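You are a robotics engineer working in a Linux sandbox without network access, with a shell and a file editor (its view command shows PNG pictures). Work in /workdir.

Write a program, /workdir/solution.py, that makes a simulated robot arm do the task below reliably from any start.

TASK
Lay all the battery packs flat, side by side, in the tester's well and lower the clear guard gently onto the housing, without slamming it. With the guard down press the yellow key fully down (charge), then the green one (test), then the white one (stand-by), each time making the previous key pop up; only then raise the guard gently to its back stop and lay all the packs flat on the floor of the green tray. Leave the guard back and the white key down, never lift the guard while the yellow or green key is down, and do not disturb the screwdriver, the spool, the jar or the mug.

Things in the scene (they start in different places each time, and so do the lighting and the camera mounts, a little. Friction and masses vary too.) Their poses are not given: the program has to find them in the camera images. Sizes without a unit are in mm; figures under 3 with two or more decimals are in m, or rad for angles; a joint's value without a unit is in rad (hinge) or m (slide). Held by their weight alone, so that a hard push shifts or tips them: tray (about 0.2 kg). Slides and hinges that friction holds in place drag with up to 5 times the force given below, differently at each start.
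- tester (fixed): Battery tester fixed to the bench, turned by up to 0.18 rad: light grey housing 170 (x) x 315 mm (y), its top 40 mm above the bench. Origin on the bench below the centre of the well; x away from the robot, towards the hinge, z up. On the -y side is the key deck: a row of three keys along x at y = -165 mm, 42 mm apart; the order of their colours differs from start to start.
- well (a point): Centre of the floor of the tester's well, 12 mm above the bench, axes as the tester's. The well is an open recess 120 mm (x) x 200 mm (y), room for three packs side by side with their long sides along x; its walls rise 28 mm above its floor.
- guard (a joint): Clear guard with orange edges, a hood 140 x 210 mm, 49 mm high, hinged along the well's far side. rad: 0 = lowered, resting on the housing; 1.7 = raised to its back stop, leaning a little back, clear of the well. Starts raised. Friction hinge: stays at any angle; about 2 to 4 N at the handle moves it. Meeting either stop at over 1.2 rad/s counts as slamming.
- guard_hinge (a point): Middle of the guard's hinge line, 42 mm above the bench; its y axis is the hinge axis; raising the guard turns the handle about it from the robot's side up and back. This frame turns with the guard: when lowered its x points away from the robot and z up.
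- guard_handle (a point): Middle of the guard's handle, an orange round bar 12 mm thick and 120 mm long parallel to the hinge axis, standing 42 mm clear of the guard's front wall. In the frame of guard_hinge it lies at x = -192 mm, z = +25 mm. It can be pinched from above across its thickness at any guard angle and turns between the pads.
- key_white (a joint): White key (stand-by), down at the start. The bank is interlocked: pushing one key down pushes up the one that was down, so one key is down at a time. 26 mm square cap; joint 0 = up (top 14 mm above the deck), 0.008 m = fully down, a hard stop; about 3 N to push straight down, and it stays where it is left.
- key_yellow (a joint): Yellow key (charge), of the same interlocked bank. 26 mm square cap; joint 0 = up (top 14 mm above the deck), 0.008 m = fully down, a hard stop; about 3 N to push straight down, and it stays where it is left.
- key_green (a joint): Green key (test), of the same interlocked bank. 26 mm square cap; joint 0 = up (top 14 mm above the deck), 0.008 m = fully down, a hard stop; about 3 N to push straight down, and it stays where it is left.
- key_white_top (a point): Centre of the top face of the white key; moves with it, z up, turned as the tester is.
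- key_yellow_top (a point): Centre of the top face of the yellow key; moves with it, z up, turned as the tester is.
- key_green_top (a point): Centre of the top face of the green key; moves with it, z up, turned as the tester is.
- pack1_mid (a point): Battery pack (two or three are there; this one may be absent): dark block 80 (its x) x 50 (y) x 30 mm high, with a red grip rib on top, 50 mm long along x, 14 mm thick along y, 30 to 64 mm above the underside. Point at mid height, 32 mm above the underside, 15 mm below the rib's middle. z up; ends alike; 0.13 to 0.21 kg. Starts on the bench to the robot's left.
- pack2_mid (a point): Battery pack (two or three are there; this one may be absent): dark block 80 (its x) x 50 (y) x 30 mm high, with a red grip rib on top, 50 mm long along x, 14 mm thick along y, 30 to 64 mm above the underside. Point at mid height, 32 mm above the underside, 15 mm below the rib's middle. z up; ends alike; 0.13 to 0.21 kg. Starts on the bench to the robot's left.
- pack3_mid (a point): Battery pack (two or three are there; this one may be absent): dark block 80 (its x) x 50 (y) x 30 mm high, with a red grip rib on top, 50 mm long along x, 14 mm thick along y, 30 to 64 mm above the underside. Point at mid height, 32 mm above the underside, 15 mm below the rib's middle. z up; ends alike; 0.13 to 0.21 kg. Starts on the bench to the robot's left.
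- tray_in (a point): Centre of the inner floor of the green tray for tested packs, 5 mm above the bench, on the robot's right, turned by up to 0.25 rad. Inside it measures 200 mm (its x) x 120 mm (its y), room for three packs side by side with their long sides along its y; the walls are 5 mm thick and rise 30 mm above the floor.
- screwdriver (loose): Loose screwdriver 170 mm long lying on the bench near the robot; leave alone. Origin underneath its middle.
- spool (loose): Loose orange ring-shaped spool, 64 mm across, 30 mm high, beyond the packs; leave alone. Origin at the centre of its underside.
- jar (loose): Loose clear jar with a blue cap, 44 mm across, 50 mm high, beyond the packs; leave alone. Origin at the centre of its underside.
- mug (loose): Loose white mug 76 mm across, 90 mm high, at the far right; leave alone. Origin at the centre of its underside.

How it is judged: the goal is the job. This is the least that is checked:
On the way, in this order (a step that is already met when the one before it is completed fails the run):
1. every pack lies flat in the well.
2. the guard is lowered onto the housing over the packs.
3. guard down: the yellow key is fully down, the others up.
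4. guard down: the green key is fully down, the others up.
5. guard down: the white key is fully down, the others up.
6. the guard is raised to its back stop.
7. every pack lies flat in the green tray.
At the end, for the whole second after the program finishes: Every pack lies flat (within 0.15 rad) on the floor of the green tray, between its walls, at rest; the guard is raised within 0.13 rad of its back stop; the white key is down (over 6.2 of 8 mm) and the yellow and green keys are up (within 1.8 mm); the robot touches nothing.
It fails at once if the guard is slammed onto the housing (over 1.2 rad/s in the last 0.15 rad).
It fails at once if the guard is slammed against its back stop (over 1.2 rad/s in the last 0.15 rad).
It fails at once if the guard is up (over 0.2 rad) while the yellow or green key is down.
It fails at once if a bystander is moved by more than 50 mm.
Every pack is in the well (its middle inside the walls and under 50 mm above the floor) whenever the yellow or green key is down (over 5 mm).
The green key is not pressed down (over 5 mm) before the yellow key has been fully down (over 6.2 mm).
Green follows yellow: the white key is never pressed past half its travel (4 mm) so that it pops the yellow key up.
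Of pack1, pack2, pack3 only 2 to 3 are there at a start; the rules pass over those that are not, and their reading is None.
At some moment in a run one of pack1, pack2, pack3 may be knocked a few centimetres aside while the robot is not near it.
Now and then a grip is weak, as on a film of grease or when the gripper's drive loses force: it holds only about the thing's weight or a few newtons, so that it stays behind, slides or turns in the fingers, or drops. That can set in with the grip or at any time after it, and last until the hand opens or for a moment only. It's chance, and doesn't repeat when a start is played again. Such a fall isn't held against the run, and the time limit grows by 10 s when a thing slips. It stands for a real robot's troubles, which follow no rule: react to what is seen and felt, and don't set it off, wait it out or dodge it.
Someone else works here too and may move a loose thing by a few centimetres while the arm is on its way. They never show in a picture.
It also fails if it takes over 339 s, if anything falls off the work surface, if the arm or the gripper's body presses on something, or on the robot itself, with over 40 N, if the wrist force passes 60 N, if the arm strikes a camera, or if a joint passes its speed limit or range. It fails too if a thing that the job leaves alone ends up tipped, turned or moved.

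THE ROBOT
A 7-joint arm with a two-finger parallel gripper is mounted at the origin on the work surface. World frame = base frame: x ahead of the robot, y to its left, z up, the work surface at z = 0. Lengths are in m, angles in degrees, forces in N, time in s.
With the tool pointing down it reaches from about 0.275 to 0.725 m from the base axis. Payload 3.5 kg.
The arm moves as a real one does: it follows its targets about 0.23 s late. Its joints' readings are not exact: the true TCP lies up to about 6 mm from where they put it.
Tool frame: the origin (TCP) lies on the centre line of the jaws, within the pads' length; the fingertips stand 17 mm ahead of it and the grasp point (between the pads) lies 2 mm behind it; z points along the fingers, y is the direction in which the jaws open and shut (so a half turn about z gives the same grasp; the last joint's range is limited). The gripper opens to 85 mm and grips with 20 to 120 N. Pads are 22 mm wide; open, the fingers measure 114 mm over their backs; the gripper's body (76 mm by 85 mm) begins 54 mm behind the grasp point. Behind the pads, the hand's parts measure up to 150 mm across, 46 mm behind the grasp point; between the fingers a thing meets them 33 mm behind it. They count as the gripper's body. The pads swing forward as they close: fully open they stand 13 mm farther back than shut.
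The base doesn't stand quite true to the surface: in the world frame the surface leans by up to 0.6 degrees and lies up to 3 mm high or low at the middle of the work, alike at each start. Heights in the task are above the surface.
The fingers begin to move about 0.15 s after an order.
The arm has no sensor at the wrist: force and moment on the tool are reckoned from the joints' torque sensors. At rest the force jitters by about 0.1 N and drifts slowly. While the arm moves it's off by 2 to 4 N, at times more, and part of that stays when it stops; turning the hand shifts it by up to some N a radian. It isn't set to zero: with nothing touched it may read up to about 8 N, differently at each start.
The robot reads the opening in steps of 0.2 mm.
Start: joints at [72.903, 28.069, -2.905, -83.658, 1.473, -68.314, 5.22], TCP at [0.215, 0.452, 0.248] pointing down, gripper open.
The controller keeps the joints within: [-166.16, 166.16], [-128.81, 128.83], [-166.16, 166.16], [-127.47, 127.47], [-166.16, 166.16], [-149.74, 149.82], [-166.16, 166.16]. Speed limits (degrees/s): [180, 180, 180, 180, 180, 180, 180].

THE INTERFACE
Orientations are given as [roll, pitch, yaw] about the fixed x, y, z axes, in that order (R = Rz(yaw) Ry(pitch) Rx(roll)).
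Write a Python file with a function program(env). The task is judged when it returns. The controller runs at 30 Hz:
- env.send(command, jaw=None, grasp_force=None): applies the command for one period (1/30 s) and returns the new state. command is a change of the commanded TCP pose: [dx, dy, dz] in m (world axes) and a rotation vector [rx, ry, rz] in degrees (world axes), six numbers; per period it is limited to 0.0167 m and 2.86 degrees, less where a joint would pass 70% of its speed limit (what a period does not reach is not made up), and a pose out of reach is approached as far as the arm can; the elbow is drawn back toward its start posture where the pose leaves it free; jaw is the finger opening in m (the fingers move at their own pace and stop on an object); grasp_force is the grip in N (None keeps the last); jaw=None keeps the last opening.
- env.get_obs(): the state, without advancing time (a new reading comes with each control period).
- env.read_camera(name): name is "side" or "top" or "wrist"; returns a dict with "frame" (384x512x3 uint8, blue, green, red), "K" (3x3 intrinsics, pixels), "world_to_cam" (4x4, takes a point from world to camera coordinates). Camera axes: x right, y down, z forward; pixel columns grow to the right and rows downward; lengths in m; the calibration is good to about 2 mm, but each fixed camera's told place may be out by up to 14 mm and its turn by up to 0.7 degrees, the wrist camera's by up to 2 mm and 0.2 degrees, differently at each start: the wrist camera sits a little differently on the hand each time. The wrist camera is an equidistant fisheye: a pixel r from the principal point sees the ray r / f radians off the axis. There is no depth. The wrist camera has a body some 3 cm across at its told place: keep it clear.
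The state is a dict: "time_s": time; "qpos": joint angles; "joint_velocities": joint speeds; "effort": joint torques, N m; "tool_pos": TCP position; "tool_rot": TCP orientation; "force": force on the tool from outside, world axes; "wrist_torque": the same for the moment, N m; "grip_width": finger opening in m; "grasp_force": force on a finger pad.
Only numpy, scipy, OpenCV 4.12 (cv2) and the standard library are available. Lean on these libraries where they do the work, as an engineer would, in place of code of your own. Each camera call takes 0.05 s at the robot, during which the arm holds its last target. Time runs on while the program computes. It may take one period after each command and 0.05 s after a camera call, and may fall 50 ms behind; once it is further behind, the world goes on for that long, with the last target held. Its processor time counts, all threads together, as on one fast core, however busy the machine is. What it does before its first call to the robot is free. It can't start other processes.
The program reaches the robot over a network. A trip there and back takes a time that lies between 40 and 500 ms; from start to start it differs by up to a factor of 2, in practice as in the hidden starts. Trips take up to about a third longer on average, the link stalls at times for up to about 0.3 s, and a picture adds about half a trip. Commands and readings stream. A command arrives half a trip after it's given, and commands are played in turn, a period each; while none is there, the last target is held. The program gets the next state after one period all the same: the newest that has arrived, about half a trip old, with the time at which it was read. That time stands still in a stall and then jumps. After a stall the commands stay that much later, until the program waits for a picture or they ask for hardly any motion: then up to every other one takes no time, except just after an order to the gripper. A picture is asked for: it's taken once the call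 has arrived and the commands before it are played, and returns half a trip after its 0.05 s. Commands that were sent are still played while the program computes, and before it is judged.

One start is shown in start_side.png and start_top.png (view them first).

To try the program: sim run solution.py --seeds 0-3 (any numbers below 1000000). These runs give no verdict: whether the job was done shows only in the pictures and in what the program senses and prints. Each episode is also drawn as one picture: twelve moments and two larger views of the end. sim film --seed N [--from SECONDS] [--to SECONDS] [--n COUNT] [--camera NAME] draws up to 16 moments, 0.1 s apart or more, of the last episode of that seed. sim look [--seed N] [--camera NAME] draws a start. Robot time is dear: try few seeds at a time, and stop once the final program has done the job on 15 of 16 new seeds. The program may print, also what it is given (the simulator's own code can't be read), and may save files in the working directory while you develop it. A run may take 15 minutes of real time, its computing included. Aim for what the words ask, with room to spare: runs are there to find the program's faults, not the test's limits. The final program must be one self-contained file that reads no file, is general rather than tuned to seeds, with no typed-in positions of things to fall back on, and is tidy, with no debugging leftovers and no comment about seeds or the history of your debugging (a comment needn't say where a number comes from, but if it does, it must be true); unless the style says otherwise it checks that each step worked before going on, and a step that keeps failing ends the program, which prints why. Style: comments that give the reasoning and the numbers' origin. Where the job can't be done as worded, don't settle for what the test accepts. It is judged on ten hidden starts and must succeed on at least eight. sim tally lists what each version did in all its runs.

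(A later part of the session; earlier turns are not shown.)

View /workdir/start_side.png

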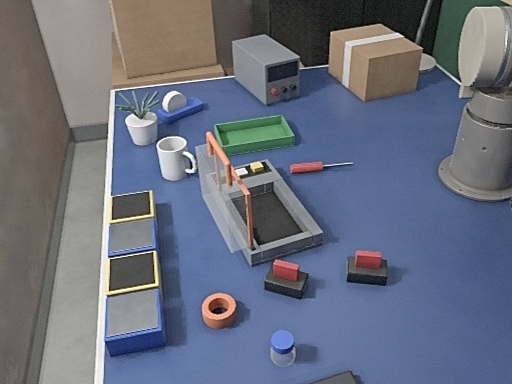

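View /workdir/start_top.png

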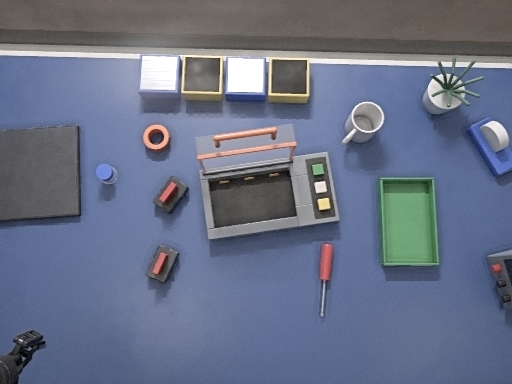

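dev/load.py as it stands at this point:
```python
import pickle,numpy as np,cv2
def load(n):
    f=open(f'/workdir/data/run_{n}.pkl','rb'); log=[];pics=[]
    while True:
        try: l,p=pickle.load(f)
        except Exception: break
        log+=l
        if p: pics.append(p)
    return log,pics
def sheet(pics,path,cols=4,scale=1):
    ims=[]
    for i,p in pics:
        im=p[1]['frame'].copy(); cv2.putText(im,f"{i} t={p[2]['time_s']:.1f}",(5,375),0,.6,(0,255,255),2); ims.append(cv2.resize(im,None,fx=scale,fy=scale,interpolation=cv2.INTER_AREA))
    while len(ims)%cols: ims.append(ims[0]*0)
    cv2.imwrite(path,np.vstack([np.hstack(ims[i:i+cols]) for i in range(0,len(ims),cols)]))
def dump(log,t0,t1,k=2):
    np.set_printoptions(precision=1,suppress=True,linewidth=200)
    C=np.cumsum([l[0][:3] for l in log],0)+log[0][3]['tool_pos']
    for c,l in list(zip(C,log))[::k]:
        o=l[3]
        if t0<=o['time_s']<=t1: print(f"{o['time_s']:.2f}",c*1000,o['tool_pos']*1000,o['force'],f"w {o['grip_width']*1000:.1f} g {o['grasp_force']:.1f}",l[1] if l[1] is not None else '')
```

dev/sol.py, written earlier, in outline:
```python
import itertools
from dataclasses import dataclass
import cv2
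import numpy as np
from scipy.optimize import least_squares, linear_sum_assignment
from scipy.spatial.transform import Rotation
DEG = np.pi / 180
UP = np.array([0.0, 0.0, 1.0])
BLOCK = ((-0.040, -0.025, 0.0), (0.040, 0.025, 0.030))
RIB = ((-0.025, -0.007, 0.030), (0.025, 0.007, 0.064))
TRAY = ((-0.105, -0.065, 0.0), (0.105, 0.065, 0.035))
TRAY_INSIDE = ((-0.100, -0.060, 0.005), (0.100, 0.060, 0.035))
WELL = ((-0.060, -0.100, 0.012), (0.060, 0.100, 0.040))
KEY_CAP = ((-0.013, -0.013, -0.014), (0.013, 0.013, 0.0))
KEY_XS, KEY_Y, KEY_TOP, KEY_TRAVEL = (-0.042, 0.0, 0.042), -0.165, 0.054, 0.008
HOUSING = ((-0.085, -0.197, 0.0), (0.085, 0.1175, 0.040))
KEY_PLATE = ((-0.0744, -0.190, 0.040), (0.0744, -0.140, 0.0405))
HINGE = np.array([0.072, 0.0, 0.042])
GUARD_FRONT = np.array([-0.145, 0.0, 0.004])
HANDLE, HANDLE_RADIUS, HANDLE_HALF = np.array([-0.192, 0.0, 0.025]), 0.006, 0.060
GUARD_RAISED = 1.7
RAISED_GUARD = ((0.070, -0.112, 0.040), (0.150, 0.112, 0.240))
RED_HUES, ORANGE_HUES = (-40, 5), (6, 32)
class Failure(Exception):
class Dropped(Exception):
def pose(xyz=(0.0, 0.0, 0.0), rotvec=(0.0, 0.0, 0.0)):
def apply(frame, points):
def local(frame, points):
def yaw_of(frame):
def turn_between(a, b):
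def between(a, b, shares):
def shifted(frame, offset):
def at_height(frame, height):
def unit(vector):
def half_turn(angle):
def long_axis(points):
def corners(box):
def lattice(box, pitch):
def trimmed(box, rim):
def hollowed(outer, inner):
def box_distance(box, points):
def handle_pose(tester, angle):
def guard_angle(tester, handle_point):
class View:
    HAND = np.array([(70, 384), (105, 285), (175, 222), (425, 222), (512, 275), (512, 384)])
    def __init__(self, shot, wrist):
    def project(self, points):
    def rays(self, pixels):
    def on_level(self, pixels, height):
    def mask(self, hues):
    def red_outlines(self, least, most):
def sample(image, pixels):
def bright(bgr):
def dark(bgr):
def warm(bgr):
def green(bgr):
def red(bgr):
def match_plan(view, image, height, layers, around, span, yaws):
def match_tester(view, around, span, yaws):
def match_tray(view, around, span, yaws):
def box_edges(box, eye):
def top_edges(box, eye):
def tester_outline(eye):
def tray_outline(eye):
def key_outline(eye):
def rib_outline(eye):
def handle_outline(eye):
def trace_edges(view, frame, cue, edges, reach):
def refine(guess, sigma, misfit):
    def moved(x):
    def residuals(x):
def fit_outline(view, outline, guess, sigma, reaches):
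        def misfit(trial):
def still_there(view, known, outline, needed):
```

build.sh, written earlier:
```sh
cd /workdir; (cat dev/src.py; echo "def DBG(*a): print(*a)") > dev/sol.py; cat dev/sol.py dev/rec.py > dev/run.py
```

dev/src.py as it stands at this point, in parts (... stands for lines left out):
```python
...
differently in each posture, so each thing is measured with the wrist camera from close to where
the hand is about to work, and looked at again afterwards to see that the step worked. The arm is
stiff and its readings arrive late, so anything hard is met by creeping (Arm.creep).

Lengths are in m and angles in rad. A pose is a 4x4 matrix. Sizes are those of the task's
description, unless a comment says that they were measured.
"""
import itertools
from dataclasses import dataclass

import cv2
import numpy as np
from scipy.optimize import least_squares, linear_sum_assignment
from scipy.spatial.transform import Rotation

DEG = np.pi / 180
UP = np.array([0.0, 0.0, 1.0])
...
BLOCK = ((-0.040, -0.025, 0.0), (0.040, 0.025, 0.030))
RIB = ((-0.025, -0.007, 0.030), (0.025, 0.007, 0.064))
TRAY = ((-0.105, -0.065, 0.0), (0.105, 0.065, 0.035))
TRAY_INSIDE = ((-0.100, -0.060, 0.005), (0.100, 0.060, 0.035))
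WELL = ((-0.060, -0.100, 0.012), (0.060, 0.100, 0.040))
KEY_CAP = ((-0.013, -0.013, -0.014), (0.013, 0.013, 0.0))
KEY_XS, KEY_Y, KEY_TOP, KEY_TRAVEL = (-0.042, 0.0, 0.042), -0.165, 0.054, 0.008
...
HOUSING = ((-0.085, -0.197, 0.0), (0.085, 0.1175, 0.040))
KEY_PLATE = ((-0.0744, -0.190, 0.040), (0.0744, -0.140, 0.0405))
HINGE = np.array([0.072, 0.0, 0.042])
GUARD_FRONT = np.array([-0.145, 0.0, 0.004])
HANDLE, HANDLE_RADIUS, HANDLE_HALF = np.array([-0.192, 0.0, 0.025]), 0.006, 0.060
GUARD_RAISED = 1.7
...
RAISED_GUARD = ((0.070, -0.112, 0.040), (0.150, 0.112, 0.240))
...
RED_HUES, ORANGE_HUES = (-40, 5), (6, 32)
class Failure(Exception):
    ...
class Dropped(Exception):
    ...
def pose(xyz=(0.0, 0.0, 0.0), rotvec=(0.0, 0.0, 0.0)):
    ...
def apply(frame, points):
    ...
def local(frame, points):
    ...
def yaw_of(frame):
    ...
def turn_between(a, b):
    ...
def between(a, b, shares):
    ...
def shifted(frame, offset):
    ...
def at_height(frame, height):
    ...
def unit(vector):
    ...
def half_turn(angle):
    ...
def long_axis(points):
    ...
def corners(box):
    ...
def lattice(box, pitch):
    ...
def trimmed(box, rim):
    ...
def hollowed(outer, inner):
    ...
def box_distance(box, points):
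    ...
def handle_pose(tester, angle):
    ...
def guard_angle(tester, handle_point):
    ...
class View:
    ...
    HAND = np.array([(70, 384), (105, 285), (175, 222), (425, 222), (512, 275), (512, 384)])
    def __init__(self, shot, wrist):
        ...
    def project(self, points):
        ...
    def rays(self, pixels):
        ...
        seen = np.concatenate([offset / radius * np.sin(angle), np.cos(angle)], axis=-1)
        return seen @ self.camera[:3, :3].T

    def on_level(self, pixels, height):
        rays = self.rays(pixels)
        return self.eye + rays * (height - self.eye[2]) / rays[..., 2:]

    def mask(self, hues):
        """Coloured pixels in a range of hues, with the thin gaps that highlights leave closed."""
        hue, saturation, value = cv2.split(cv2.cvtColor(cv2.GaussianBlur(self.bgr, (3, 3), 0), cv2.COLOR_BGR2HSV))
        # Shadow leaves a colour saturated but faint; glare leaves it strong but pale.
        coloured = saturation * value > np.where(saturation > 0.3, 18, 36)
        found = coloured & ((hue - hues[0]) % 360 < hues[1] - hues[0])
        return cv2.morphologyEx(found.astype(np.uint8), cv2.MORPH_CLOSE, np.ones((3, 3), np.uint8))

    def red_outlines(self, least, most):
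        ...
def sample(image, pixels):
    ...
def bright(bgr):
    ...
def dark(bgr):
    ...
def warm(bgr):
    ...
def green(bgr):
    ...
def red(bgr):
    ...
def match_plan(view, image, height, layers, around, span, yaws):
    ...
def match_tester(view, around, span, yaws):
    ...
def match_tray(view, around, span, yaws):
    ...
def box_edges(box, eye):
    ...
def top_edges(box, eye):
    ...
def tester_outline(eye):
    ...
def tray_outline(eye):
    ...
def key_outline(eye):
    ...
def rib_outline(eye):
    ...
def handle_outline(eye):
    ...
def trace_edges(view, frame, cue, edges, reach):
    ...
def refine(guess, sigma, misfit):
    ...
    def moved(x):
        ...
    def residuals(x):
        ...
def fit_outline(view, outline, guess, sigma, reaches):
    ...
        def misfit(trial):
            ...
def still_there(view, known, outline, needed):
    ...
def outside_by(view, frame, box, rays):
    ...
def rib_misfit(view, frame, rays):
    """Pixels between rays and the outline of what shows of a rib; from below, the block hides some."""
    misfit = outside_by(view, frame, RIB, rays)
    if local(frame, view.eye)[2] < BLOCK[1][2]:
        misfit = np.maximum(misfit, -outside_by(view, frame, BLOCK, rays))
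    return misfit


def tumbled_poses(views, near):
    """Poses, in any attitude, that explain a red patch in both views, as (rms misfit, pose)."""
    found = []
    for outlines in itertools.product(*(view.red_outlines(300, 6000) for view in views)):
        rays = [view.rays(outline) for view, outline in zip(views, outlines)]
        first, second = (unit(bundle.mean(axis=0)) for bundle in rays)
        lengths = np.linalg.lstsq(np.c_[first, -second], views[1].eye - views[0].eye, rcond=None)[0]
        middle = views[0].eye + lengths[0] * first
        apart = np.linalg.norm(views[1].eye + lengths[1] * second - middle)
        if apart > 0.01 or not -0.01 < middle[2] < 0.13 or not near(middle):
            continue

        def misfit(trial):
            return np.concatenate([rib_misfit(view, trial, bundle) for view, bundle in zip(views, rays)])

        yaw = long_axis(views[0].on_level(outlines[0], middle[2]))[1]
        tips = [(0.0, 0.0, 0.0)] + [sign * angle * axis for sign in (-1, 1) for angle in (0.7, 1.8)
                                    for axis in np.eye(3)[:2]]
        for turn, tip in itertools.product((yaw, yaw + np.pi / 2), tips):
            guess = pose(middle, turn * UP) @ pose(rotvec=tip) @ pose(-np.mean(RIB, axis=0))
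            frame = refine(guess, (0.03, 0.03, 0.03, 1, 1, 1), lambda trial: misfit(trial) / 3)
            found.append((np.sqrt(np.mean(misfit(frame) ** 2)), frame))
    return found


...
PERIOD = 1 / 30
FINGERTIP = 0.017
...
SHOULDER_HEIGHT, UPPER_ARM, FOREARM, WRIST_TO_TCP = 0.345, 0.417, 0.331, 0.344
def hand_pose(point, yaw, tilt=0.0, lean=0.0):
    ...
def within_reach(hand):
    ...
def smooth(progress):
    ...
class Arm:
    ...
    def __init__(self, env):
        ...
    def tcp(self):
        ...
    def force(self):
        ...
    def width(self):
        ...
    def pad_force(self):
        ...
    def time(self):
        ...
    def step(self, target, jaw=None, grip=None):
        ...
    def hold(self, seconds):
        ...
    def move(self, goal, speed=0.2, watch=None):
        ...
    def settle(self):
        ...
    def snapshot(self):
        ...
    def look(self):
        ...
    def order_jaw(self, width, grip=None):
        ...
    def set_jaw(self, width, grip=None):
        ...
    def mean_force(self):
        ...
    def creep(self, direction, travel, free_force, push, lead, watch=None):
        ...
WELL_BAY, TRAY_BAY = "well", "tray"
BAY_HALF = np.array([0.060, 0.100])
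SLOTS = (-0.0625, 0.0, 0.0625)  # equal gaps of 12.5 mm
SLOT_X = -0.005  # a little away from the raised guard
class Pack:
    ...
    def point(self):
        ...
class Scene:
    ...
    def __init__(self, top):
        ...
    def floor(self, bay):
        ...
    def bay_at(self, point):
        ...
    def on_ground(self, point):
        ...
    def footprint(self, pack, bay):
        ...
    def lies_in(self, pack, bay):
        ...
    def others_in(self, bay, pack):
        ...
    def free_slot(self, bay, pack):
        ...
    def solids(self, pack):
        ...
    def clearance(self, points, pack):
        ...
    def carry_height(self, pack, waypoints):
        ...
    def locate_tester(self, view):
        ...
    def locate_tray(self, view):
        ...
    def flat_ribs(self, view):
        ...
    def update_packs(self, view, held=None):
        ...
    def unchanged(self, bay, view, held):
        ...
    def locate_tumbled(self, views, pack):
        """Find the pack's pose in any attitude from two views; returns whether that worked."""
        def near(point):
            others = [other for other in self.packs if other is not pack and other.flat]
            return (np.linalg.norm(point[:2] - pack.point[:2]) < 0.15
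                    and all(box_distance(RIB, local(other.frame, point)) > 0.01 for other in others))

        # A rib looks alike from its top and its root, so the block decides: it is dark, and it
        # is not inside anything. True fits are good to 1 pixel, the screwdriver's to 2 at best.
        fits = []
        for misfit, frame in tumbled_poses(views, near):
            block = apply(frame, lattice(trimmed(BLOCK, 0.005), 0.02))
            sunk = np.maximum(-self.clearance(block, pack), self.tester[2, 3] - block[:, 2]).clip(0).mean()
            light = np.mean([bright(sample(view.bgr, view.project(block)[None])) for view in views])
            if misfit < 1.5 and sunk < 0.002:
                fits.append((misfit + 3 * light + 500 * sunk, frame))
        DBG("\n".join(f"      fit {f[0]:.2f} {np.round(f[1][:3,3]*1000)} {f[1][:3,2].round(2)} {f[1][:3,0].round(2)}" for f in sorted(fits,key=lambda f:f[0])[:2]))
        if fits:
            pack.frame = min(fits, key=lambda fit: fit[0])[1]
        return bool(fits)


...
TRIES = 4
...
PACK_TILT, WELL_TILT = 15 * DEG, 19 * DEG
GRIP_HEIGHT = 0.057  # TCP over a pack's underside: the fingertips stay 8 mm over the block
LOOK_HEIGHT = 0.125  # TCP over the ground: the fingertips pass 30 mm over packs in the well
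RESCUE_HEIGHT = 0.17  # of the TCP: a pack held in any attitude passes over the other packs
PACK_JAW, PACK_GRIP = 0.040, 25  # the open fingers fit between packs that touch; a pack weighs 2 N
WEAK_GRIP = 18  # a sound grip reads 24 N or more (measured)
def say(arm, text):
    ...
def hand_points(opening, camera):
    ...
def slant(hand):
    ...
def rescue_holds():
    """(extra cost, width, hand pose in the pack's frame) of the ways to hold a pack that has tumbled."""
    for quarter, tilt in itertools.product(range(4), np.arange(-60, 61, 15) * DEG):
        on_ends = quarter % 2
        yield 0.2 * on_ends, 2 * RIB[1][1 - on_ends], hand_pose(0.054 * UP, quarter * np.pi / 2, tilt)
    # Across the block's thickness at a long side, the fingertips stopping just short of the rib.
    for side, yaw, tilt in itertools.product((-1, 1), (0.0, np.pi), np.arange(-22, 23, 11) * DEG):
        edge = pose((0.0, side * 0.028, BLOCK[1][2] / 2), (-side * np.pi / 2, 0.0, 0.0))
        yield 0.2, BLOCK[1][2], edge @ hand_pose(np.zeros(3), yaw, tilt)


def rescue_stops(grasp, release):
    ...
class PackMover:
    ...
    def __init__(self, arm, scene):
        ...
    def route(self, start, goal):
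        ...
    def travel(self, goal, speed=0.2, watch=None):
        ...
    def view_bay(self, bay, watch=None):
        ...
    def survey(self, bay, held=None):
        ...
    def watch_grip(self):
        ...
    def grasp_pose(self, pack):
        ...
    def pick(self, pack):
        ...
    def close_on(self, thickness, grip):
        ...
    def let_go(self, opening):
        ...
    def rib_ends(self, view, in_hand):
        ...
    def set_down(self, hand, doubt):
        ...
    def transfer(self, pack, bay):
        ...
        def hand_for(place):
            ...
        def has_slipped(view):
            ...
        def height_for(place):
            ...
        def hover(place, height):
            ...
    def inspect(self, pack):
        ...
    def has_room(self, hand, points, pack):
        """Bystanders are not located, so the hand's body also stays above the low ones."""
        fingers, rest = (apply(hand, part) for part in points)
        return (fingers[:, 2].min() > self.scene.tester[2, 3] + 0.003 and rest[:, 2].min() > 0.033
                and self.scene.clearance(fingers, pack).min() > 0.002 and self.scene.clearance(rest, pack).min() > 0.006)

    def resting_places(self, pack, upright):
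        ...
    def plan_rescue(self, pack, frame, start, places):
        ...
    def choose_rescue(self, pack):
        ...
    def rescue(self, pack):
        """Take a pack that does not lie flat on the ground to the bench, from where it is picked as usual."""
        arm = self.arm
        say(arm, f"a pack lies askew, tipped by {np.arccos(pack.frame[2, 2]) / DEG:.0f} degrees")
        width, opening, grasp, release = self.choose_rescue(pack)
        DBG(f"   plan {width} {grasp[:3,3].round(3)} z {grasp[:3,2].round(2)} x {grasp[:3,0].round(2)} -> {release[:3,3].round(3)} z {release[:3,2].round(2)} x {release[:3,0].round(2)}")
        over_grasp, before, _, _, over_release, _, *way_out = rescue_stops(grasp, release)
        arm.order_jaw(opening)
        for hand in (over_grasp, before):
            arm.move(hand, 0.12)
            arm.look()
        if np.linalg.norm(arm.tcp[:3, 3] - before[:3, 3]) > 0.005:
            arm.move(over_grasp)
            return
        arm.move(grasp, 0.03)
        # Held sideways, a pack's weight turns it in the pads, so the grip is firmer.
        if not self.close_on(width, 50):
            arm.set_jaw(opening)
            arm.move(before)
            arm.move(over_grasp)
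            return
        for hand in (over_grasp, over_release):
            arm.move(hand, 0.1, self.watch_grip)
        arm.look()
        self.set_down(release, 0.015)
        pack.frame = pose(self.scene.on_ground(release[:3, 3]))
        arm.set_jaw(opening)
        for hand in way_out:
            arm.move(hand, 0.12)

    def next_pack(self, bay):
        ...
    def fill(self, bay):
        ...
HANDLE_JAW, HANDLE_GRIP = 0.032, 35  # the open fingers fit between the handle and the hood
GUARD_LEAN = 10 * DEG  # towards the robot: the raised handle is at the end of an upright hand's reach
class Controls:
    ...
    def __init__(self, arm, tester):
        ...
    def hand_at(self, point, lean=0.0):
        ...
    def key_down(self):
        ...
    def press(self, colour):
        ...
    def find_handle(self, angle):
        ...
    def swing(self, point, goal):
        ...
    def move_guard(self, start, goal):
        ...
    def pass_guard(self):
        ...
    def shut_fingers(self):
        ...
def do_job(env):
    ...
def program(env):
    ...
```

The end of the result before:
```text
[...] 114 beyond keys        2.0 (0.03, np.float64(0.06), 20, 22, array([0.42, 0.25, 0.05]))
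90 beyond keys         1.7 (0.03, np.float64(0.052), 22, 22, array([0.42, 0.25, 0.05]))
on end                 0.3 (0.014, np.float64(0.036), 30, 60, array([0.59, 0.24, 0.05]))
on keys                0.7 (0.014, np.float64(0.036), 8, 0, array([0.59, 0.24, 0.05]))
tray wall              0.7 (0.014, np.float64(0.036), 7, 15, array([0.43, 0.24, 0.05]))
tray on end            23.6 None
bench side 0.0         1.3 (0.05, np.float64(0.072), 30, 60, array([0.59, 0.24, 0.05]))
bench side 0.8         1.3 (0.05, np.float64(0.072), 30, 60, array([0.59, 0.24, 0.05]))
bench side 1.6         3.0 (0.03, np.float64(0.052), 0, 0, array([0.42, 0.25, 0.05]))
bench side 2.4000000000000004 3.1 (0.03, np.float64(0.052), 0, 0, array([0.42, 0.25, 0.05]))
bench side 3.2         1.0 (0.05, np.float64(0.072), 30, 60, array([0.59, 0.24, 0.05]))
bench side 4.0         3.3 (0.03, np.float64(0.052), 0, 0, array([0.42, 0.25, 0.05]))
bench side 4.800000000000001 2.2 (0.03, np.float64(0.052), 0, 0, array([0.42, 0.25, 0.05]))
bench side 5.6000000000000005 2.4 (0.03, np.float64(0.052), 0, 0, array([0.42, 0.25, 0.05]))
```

```bash
cd /workdir; sed -i 's/np.arange(-22, 23, 11) \* DEG/np.array([-22, -15, 0, 15, 22]) * DEG/; s/self.scene.clearance(rest, pack).min() > 0.006/self.scene.clearance(rest, pack).min() > 0.004/' dev/src.py; sh dev/build.sh; python3 dev/t4.py | head -4
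mk(){ (cat dev/sol.py dev/drop.py | sed "s/st\['n'\]=7/st['n']=12/"; echo "DROPS=$2; TRAYTOO=$3"; cat dev/rec.py) > dev/$1.py; }
mk d1 "[0.135]" False; mk d2 "[-0.085]" True
sim run dev/d1.py --seeds 3 > data/o1.txt 2>&1 & sim run dev/d2.py --seeds 2 > data/o2.txt 2>&1; wait; grep -v -e blob -e again -e "second look T" -e "in hand" data/o1.txt data/o2.txt -h
```

```text
tester [579.2  38.4  -0.9] [-0.08 -0.13 -6.74] 0.66 358
114 well, neighbour    4.3 (0.03, np.float64(0.056), 19, 15, array([0.59, 0.26, 0.05]))
114 well from +y       2.3 (0.03, np.float64(0.06), 20, 22, array([0.42, 0.25, 0.05]))
90 well                4.5 (0.03, np.float64(0.052), 15, 15, array([0.59, 0.26, 0.05]))
seed 3: ran (148.19 s, 3.9 s of it while the program computed)
  peaks (forces smoothed over 0.04 s; joint_speed as a share of its limit): {'wrist_N': 12.96, 'joint_speed': 0.54}; upsets: ['pack1 was moved 25 mm at 1.3 s', 'pack3 knocked at 100.7 s']
  printed:
    REC /workdir/data/run_99447.pkl
       resync [1.3 0.2 4.2] [  17.   29.  -16. -107.   15.  -30.  -12.]
    tester [ 5.634e+02  1.690e+01 -2.000e-01] [-0.03  0.16  1.18] 0.70 323
       grip 0.0136 26.1
    INDUCED DROP at 0.135
      13.6 s  the pack has slipped out of the fingers
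    
    
    
    
    
          fit 7.44 [561.  63.  42.] [-0.03 -0.91 -0.41] [ 1.   -0.04  0.01]
          fit 7.61 [557.  64.  42.] [ 0.05 -0.92 -0.4 ] [ 0.98 -0.02  0.18]
      21.3 s  a pack lies askew, tipped by 114 degrees
       plan 0.03 [0.56  0.038 0.062] z [ 0.28  0.38 -0.88] x [ 0.96 -0.14  0.25] -> [0.573 0.22  0.053] z [ 0.22 -0.13 -0.97] x [ 0.84 -0.48  0.26]
       grip 0.0289 49.8
       put True -3.0
          fit 8.45 [585. 235.  27.] [-0.53 -0.85  0.04] [ 0.79 -0.51 -0.35]
          fit 8.46 [585. 235.  26.] [-0.53 -0.85  0.04] [ 0.79 -0.51 -0.35]
      47.9 s  a pack lies askew, tipped by 88 degrees
       plan 0.05 [0.551 0.194 0.03 ] z [ 0.31  0.3  -0.9 ] x [0.61 0.66 0.44] -> [0.554 0.28  0.025] z [ 0.25 -0.43 -0.87] x [ 0.43 -0.75  0.5 ]
       grip 0.0498 50.3
       put True 5.1
          fit 8.20 [584. 227.  30.] [-0.48  0.88  0.04] [0.88 0.48 0.05]
          fit 8.20 [584. 227.  30.] [-0.48  0.88  0.04] [0.88 0.48 0.05]
      75.8 s  a pack lies askew, tipped by 88 degrees
       plan 0.05 [0.558 0.275 0.032] z [ 0.35 -0.58 -0.73] x [-0.32  0.66 -0.68] -> [0.581 0.233 0.054] z [ 0.    0.71 -0.71] x [-0.    0.71  0.71]
       grip 0.0486 55.2
       put True -1.1
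       grip 0.0134 28.1
       put True -1.3
     120.4 s  laid a pack down: well
       grip 0.0134 28.7
       put True 5.3
     142.2 s  laid a pack down: well
     146.8 s  all 2 packs lie flat in the well
seed 3 drawn, picture: /workdir/pics/film_61_3.png
1 run
seed 2: stopped at 62.14 s: the force at the wrist passed 60 N (62.14 s, 1.27 s of it while the program computed)
  peaks (forces smoothed over 0.04 s; joint_speed as a share of its limit): {'wrist_N': 62.52, 'joint_speed': 0.36}; upsets: ['pack1 was moved 19 mm at 5.7 s', 'pack2 knocked at 53.2 s']
  printed:
    REC /workdir/data/run_63503.pkl
       resync [1.3 0.1 4.2] [  26.   33.  -19. -103.   11.  -30.    9.]
    tester [579.2  38.4  -0.9] [-0.08 -0.13 -6.73] 0.66 358
       grip 0.0136 27.8
       put True -1.3
      23.2 s  laid a pack down: well
       grip 0.0134 29.4
       put True -0.2
      40.6 s  laid a pack down: well
      42.2 s  all 2 packs lie flat in the well
    tray [ 503.3 -333.3   -1.7] [-0.06 -0.04  5.03] 0.93 168
       grip 0.0134 31.0
    INDUCED DROP at -0.085
      53.2 s  the pack has slipped out of the fingers
          fit 7.39 [562.  31.  15.] [-0.13 -0.75  0.65] [ 0.99 -0.15  0.03]
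          fit 7.39 [562.  31.  15.] [-0.13 -0.74  0.66] [ 0.99 -0.15  0.03]
      57.3 s  a pack lies askew, tipped by 49 degrees
       plan 0.014 [ 0.556 -0.004  0.054] z [ 0.32  0.36 -0.88] x [ 0.92 -0.34  0.2 ] -> [0.594 0.244 0.053] z [ 0.26 -0.   -0.97] x [0.97 0.   0.26]
seed 2 drawn, picture: /workdir/pics/film_60_2.png
1 run
```

```bash
cd /workdir; python3 - <<'E'
import sys; sys.path.insert(0,'/workdir/dev')
from load import *
log,pics=load(63503); log3,pics3=load(99447)
sheet(list(enumerate(pics))[-4:]+[(i,p) for i,p in enumerate(pics3) if 43<p[2]['time_s']<48 or 72<p[2]['time_s']<76],'/workdir/data/m.png',3,1.2)
dump(log,60.5,63,2)
E
grep -A12 "INDUCED" data/o2.txt; tail -22 data/o1.txt
```

View /workdir/data/m.png

```text
60.50 [542.7 -17.   92.4] [552.4  -8.1 145.8] [-2.2 -1.4 -4.7] w 44.3 g 0.0 
60.57 [541.9 -18.   87.2] [550.9  -9.8 136.3] [-2.1 -2.7 -5. ] w 44.3 g 0.0 
60.63 [541.6 -18.3  85.4] [549.2 -11.6 126.5] [-3.1 -2.  -5.3] w 44.3 g 0.0 
60.69 [541.6 -18.3  85.4] [547.8 -13.1 118.2] [-3.3 -1.6 -6.5] w 44.3 g 0.0 
60.77 [541.6 -18.3  85.4] [546.1 -14.9 108.1] [-1.  -1.9 -6.7] w 44.3 g 0.0 
60.83 [541.6 -18.3  85.4] [544.6 -16.2 100.6] [-3.2 -2.7 -5.9] w 44.3 g 0.0 
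60.90 [541.6 -18.3  85.4] [543.5 -17.1  95.3] [-2.9 -3.6 -6.2] w 44.3 g 0.0 
60.97 [541.6 -18.3  85.4] [543.2 -17.6  92.6] [-3.5 -2.5 -6.4] w 44.3 g 0.0 
61.03 [541.6 -18.3  85.4] [543.3 -17.9  91.5] [-3.8 -2.8 -6.2] w 44.3 g 0.0 
61.08 [541.6 -18.3  85.4] [543.4 -18.   91.1] [-4.  -3.2 -6.3] w 44.3 g 0.0 
61.41 [541.6 -18.3  85.3] [543.3 -17.5  89.8] [-2.7 -3.5 -5.6] w 44.3 g 0.0 
61.48 [541.8 -18.1  84.8] [543.2 -17.5  89.7] [-2.7 -3.5 -5.6] w 44.3 g 0.0 
61.53 [542.2 -17.7  83.9] [543.1 -17.7  89.6] [-3.2 -3.5 -5.6] w 44.3 g 0.0 
61.61 [542.6 -17.1  82.5] [543.  -18.2  89.6] [-3.2 -3.7 -5.6] w 44.3 g 0.0 
61.67 [543.3 -16.4  80.8] [542.9 -18.3  89.5] [-3.  -3.5 -5.9] w 44.3 g 0.0 
61.74 [544.  -15.6  78.9] [542.8 -18.3  89.2] [-3.5 -3.8 -5.5] w 44.3 g 0.0 
61.81 [544.8 -14.7  76.7] [542.8 -18.2  88.6] [-3.7 -3.1 -5.5] w 44.3 g 0.0 
61.88 [545.7 -13.7  74.3] [543.  -17.8  87.6] [-4.6 -4.1 -0.7] w 44.3 g 2.4 
61.92 [546.6 -12.7  71.8] [543.3 -17.8  87.1] [-6.7 -4.9  8.8] w 44.3 g 7.1 
62.00 [547.6 -11.7  69.2] [544.2 -17.4  86.5] [-10.6  -4.8  25.8] w 44.3 g 15.6 
62.06 [548.6 -10.6  66.5] [545.5 -17.2  86.1] [-13.4  -4.3  39.8] w 44.3 g 22.9 
    INDUCED DROP at -0.085
      53.2 s  the pack has slipped out of the fingers
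       blob [555.4  -9.4  10.9] -8.7 0.48 1.38 17
       blob [565.3  76.5  10.8] -2.9 -0.12 0.50 45
          fit 7.39 [562.  31.  15.] [-0.13 -0.75  0.65] [ 0.99 -0.15  0.03]
          fit 7.39 [562.  31.  15.] [-0.13 -0.74  0.66] [ 0.99 -0.15  0.03]
      57.3 s  a pack lies askew, tipped by 49 degrees
       plan 0.014 [ 0.556 -0.004  0.054] z [ 0.32  0.36 -0.88] x [ 0.92 -0.34  0.2 ] -> [0.594 0.244 0.053] z [ 0.26 -0.   -0.97] x [0.97 0.   0.26]
seed 2 drawn, picture: /workdir/pics/film_60_2.png
1 run
       in hand 0.4 0.0 g 26.7
       in hand 1.2 0.4 g 26.7
       put True -1.3
     120.4 s  laid a pack down: well
       blob [ 4.009e+02  2.934e+02 -1.000e-01] -1.6 0.47 0.37 42
       blob [400.7 292.8  -0.5] -0.3 0.12 0.68 36
       second look True [-0.2 -0.6 -0.4]
       grip 0.0134 28.7
       in hand 0.4 0.4 g 27.8
       rib_outline again [ 1.4  1.  -0. ] 44
       in hand 2.0 0.0 g 31.4
       put True 5.3
     142.2 s  laid a pack down: well
       blob [559.2  16.6  11.7] 2.2 0.11 0.41 45
       blob [562.1 -45.5  11.8] 2.9 0.76 0.58 41
       blob [561.2 -44.3  11.7] 1.0 0.46 0.50 44
       blob [558.8  17.9  12.1] 1.1 0.95 0.66 46
       blob [561.1 -45.   11.9] 1.0 0.42 0.65 45
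       blob [559.5  16.9  11.9] 2.0 0.85 0.62 46
     146.8 s  all 2 packs lie flat in the well
seed 3 drawn, picture: /workdir/pics/film_61_3.png
1 run
```

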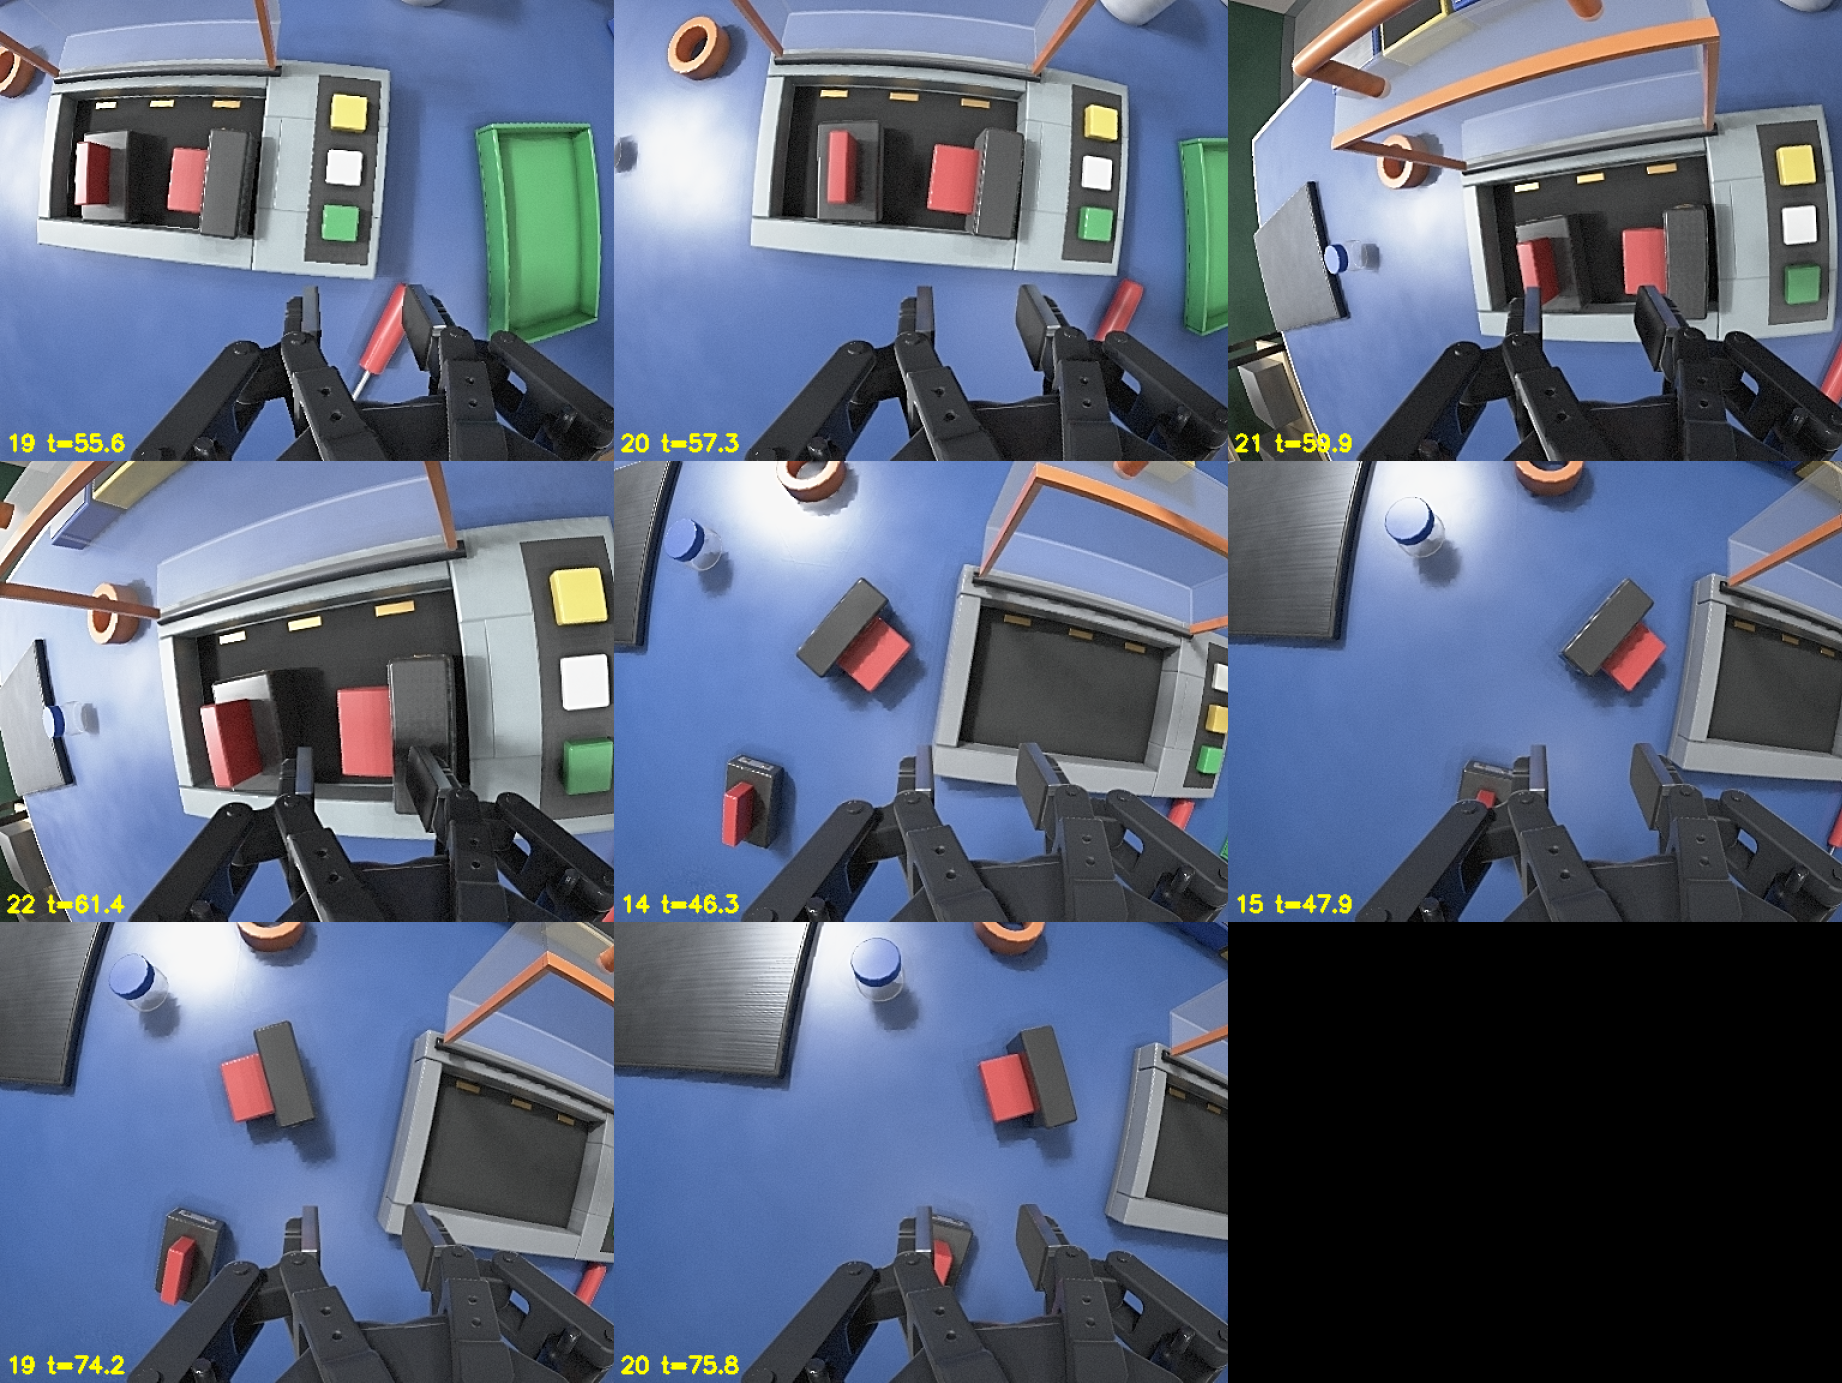

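```bash
cd /workdir; cp data/run_63503.pkl data/run_1.pkl; cp data/run_99447.pkl data/run_2.pkl; python3 - <<'E'
s=open('dev/src.py').read()
def rep(a,b):
    global s
    assert s.count(a)==1,(s.count(a),a); s=s.replace(a,b)
rep('''def tumbled_poses(''','''def block_support(view, frame):
    """How well (0 to 1) a pack's block, if it were at frame, has edges along its outline."""
    edges = box_edges(BLOCK, local(frame, view.eye))
    pixels = view.project(apply(frame, np.hstack([np.linspace(start, end, 12) for start, end, _ in edges]).reshape(1, -1, 3)))
    return np.mean(sample(view.contrast, pixels) * sample(view.clear, pixels))


def tumbled_poses(''')
rep('''    def mask(self, hues):''','''    @functools.cached_property
    def contrast(self):
        """1 within two pixels of a clear edge in brightness, 0 where the picture is plain."""
        change = cv2.morphologyEx(bright(cv2.GaussianBlur(self.bgr, (3, 3), 0)), cv2.MORPH_GRADIENT, np.ones((5, 5), np.uint8))
        return np.clip((change - 0.04) / 0.1, 0, 1)

    def mask(self, hues):''')
rep("import itertools\n","import functools\nimport itertools\n")
a=s.index("        # A rib looks alike from its top"); b=s.index("        DBG(\"\\n\".join(f\"      fit")
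s=s[:a]+'''        # A rib looks alike from its top and its root, so the block decides: it shows its edges, and
        # it is not inside anything. True fits are good to about 1 pixel, the screwdriver's to 2.
        fits = []
        for misfit, frame in tumbled_poses(views, near):
            block = apply(frame, lattice(BLOCK, 0.02))
            sunk = max(-self.clearance(block, pack).min(), self.tester[2, 3] - block[:, 2].min(), 0.0)
            support = np.mean([block_support(view, frame) for view in views])
            if misfit < 1.5 and sunk < 0.012:
                fits.append((misfit - 4 * support + 100 * sunk, frame))
                if VERB: DBG(f"{misfit:.2f} {support:.2f} {sunk*1000:.1f} {fits[-1][0]:.2f} {np.round(frame[:3,3]*1000)} {frame[:3,2].round(2)} {frame[:3,0].round(2)}")
'''+s[b:]
rep('''        arm.move(grasp, 0.03)
        # Held sideways, a pack's weight turns it in the pads, so the grip is firmer.
        if not self.close_on(width, 50):
''','''        # The pose is less sure than a flat pack's, so the hand creeps in and stops at a touch.
        obstructed = arm.creep(grasp[:3, 2], 0.038, arm.mean_force(), 10, 0.002)
        # Held sideways, a pack's weight turns it in the pads, so the grip is firmer.
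        if obstructed or not self.close_on(width, 50):
''')
open('dev/src.py','w').write(s)
E
sed -i 's/echo "def DBG/echo "VERB=False"; echo "def DBG/' dev/build.sh; sh dev/build.sh; cat > dev/t6.py <<'E'
import sys,time; sys.path.insert(0,'/workdir/dev')
from load import *
import sol; sol.VERB=True
from sol import *
np.set_printoptions(precision=2,suppress=True,linewidth=200)
for run,pairs,pt in [(1,[(19,20)],(.56,-.03)),(2,[(14,15),(19,20),(7,8),(8,9),(8,10),(7,9)],(.57,.15))]:
  log,pics=load(run); print([(i,round(p[2]['time_s'])) for i,p in enumerate(pics[:22])])
  s=Scene(View(pics[0][1],False)); s.locate_tester(View(pics[2][1],True))
  p=min(s.packs,key=lambda p:np.linalg.norm(p.point-s.tester[:3,3]))
  if run==1: [q for q in s.packs if q is not p][0].frame=pose((.565,.0765,.011))
  for a,b in pairs:
    p.frame=pose((*pt,0)); print('pair',a,b); t=time.time(); s.locate_tumbled([View(pics[i][1],True) for i in (a,b)],p); print(time.time()-t)
E
python3 dev/t6.py
```

```text
[(0, 0), (1, 4), (2, 5), (3, 7), (4, 8), (5, 10), (6, 11), (7, 14), (8, 26), (9, 27), (10, 29), (11, 30), (12, 33), (13, 42), (14, 45), (15, 47), (16, 49), (17, 51), (18, 52), (19, 56), (20, 57), (21, 60)]
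tester [579.2  38.4  -0.9] [-0.08 -0.13 -6.73] 0.66 358
pair 19 20
1.04 0.92 5.1 -2.14 [549. -51.  33.] [0.14 0.98 0.11] [ 0.99 -0.15  0.05]
0.98 0.83 5.9 -1.74 [549. -51.  33.] [0.14 0.99 0.1 ] [ 0.98 -0.13 -0.14]
0.66 0.57 6.0 -1.03 [562.  31.  15.] [-0.13 -0.74  0.66] [ 0.99 -0.15  0.03]
0.98 0.86 5.5 -1.89 [549. -51.  32.] [0.16 0.98 0.11] [-0.98  0.14  0.14]
1.08 0.88 5.9 -1.87 [550. -51.  33.] [0.14 0.98 0.11] [ 0.98 -0.15  0.13]
0.69 0.58 5.9 -1.03 [560.  31.  15.] [-0.1  -0.75  0.66] [ 0.99 -0.15 -0.02]
1.09 0.73 6.0 -1.22 [550. -51.  33.] [0.14 0.98 0.11] [ 0.96 -0.16  0.22]
0.66 0.57 5.9 -1.02 [562.  31.  15.] [-0.13 -0.75  0.65] [ 0.99 -0.15  0.03]
0.98 0.87 5.7 -1.91 [549. -51.  33.] [0.16 0.98 0.11] [-0.98  0.14  0.13]
1.08 0.69 5.7 -1.10 [550. -51.  33.] [0.14 0.98 0.11] [-0.96  0.17 -0.22]
0.99 0.86 5.6 -1.89 [549. -51.  33.] [0.16 0.98 0.11] [-0.98  0.14  0.14]
1.08 0.70 6.0 -1.12 [550. -51.  33.] [0.14 0.98 0.11] [-0.96  0.16 -0.22]
      fit -2.14 [549. -51.  33.] [0.14 0.98 0.11] [ 0.99 -0.15  0.05]
      fit -1.91 [549. -51.  33.] [0.16 0.98 0.11] [-0.98  0.14  0.13]
3.3230245113372803
[(0, 0), (1, 4), (2, 5), (3, 7), (4, 8), (5, 10), (6, 12), (7, 16), (8, 18), (9, 19), (10, 21), (11, 24), (12, 26), (13, 32), (14, 46), (15, 48), (16, 51), (17, 52), (18, 59), (19, 74), (20, 76), (21, 80)]
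tester [563.4  16.9  -0.2] [-0.03  0.16  1.18] 0.70 323
pair 14 15
1.18 0.65 10.9 -0.33 [585. 235.  26.] [-0.53 -0.85  0.04] [ 0.79 -0.51 -0.35]
1.27 0.70 8.6 -0.67 [583. 236.  27.] [-0.5  -0.86  0.04] [ 0.83 -0.47  0.29]
1.18 0.65 10.7 -0.33 [585. 235.  26.] [-0.53 -0.85  0.04] [ 0.79 -0.51 -0.35]
1.18 0.64 10.4 -0.33 [585. 235.  27.] [-0.53 -0.85  0.04] [ 0.79 -0.51 -0.35]
1.27 0.69 8.6 -0.63 [583. 236.  27.] [-0.5  -0.87  0.04] [ 0.84 -0.47  0.28]
      fit -0.67 [583. 236.  27.] [-0.5  -0.86  0.04] [ 0.83 -0.47  0.29]
      fit -0.63 [583. 236.  27.] [-0.5  -0.87  0.04] [ 0.84 -0.47  0.28]
2.6062965393066406
pair 19 20
1.08 0.72 0.0 -1.78 [584. 227.  30.] [-0.48  0.88  0.04] [0.88 0.48 0.05]
1.08 0.72 0.0 -1.79 [584. 227.  30.] [-0.48  0.88  0.04] [0.88 0.48 0.05]
1.08 0.72 0.0 -1.79 [584. 227.  30.] [-0.48  0.88  0.03] [0.88 0.48 0.05]
1.13 0.64 2.3 -1.20 [584. 227.  30.] [-0.48  0.87  0.04] [-0.86 -0.47 -0.19]
1.14 0.63 2.9 -1.07 [584. 227.  30.] [-0.48  0.88  0.03] [-0.86 -0.46 -0.22]
      fit -1.79 [584. 227.  30.] [-0.48  0.88  0.04] [0.88 0.48 0.05]
      fit -1.79 [584. 227.  30.] [-0.48  0.88  0.03] [0.88 0.48 0.05]
2.7132928371429443
pair 7 8

0.037984371185302734
pair 8 9

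0.03309297561645508
pair 8 10

0.03349757194519043
pair 7 9

0.025475263595581055
```

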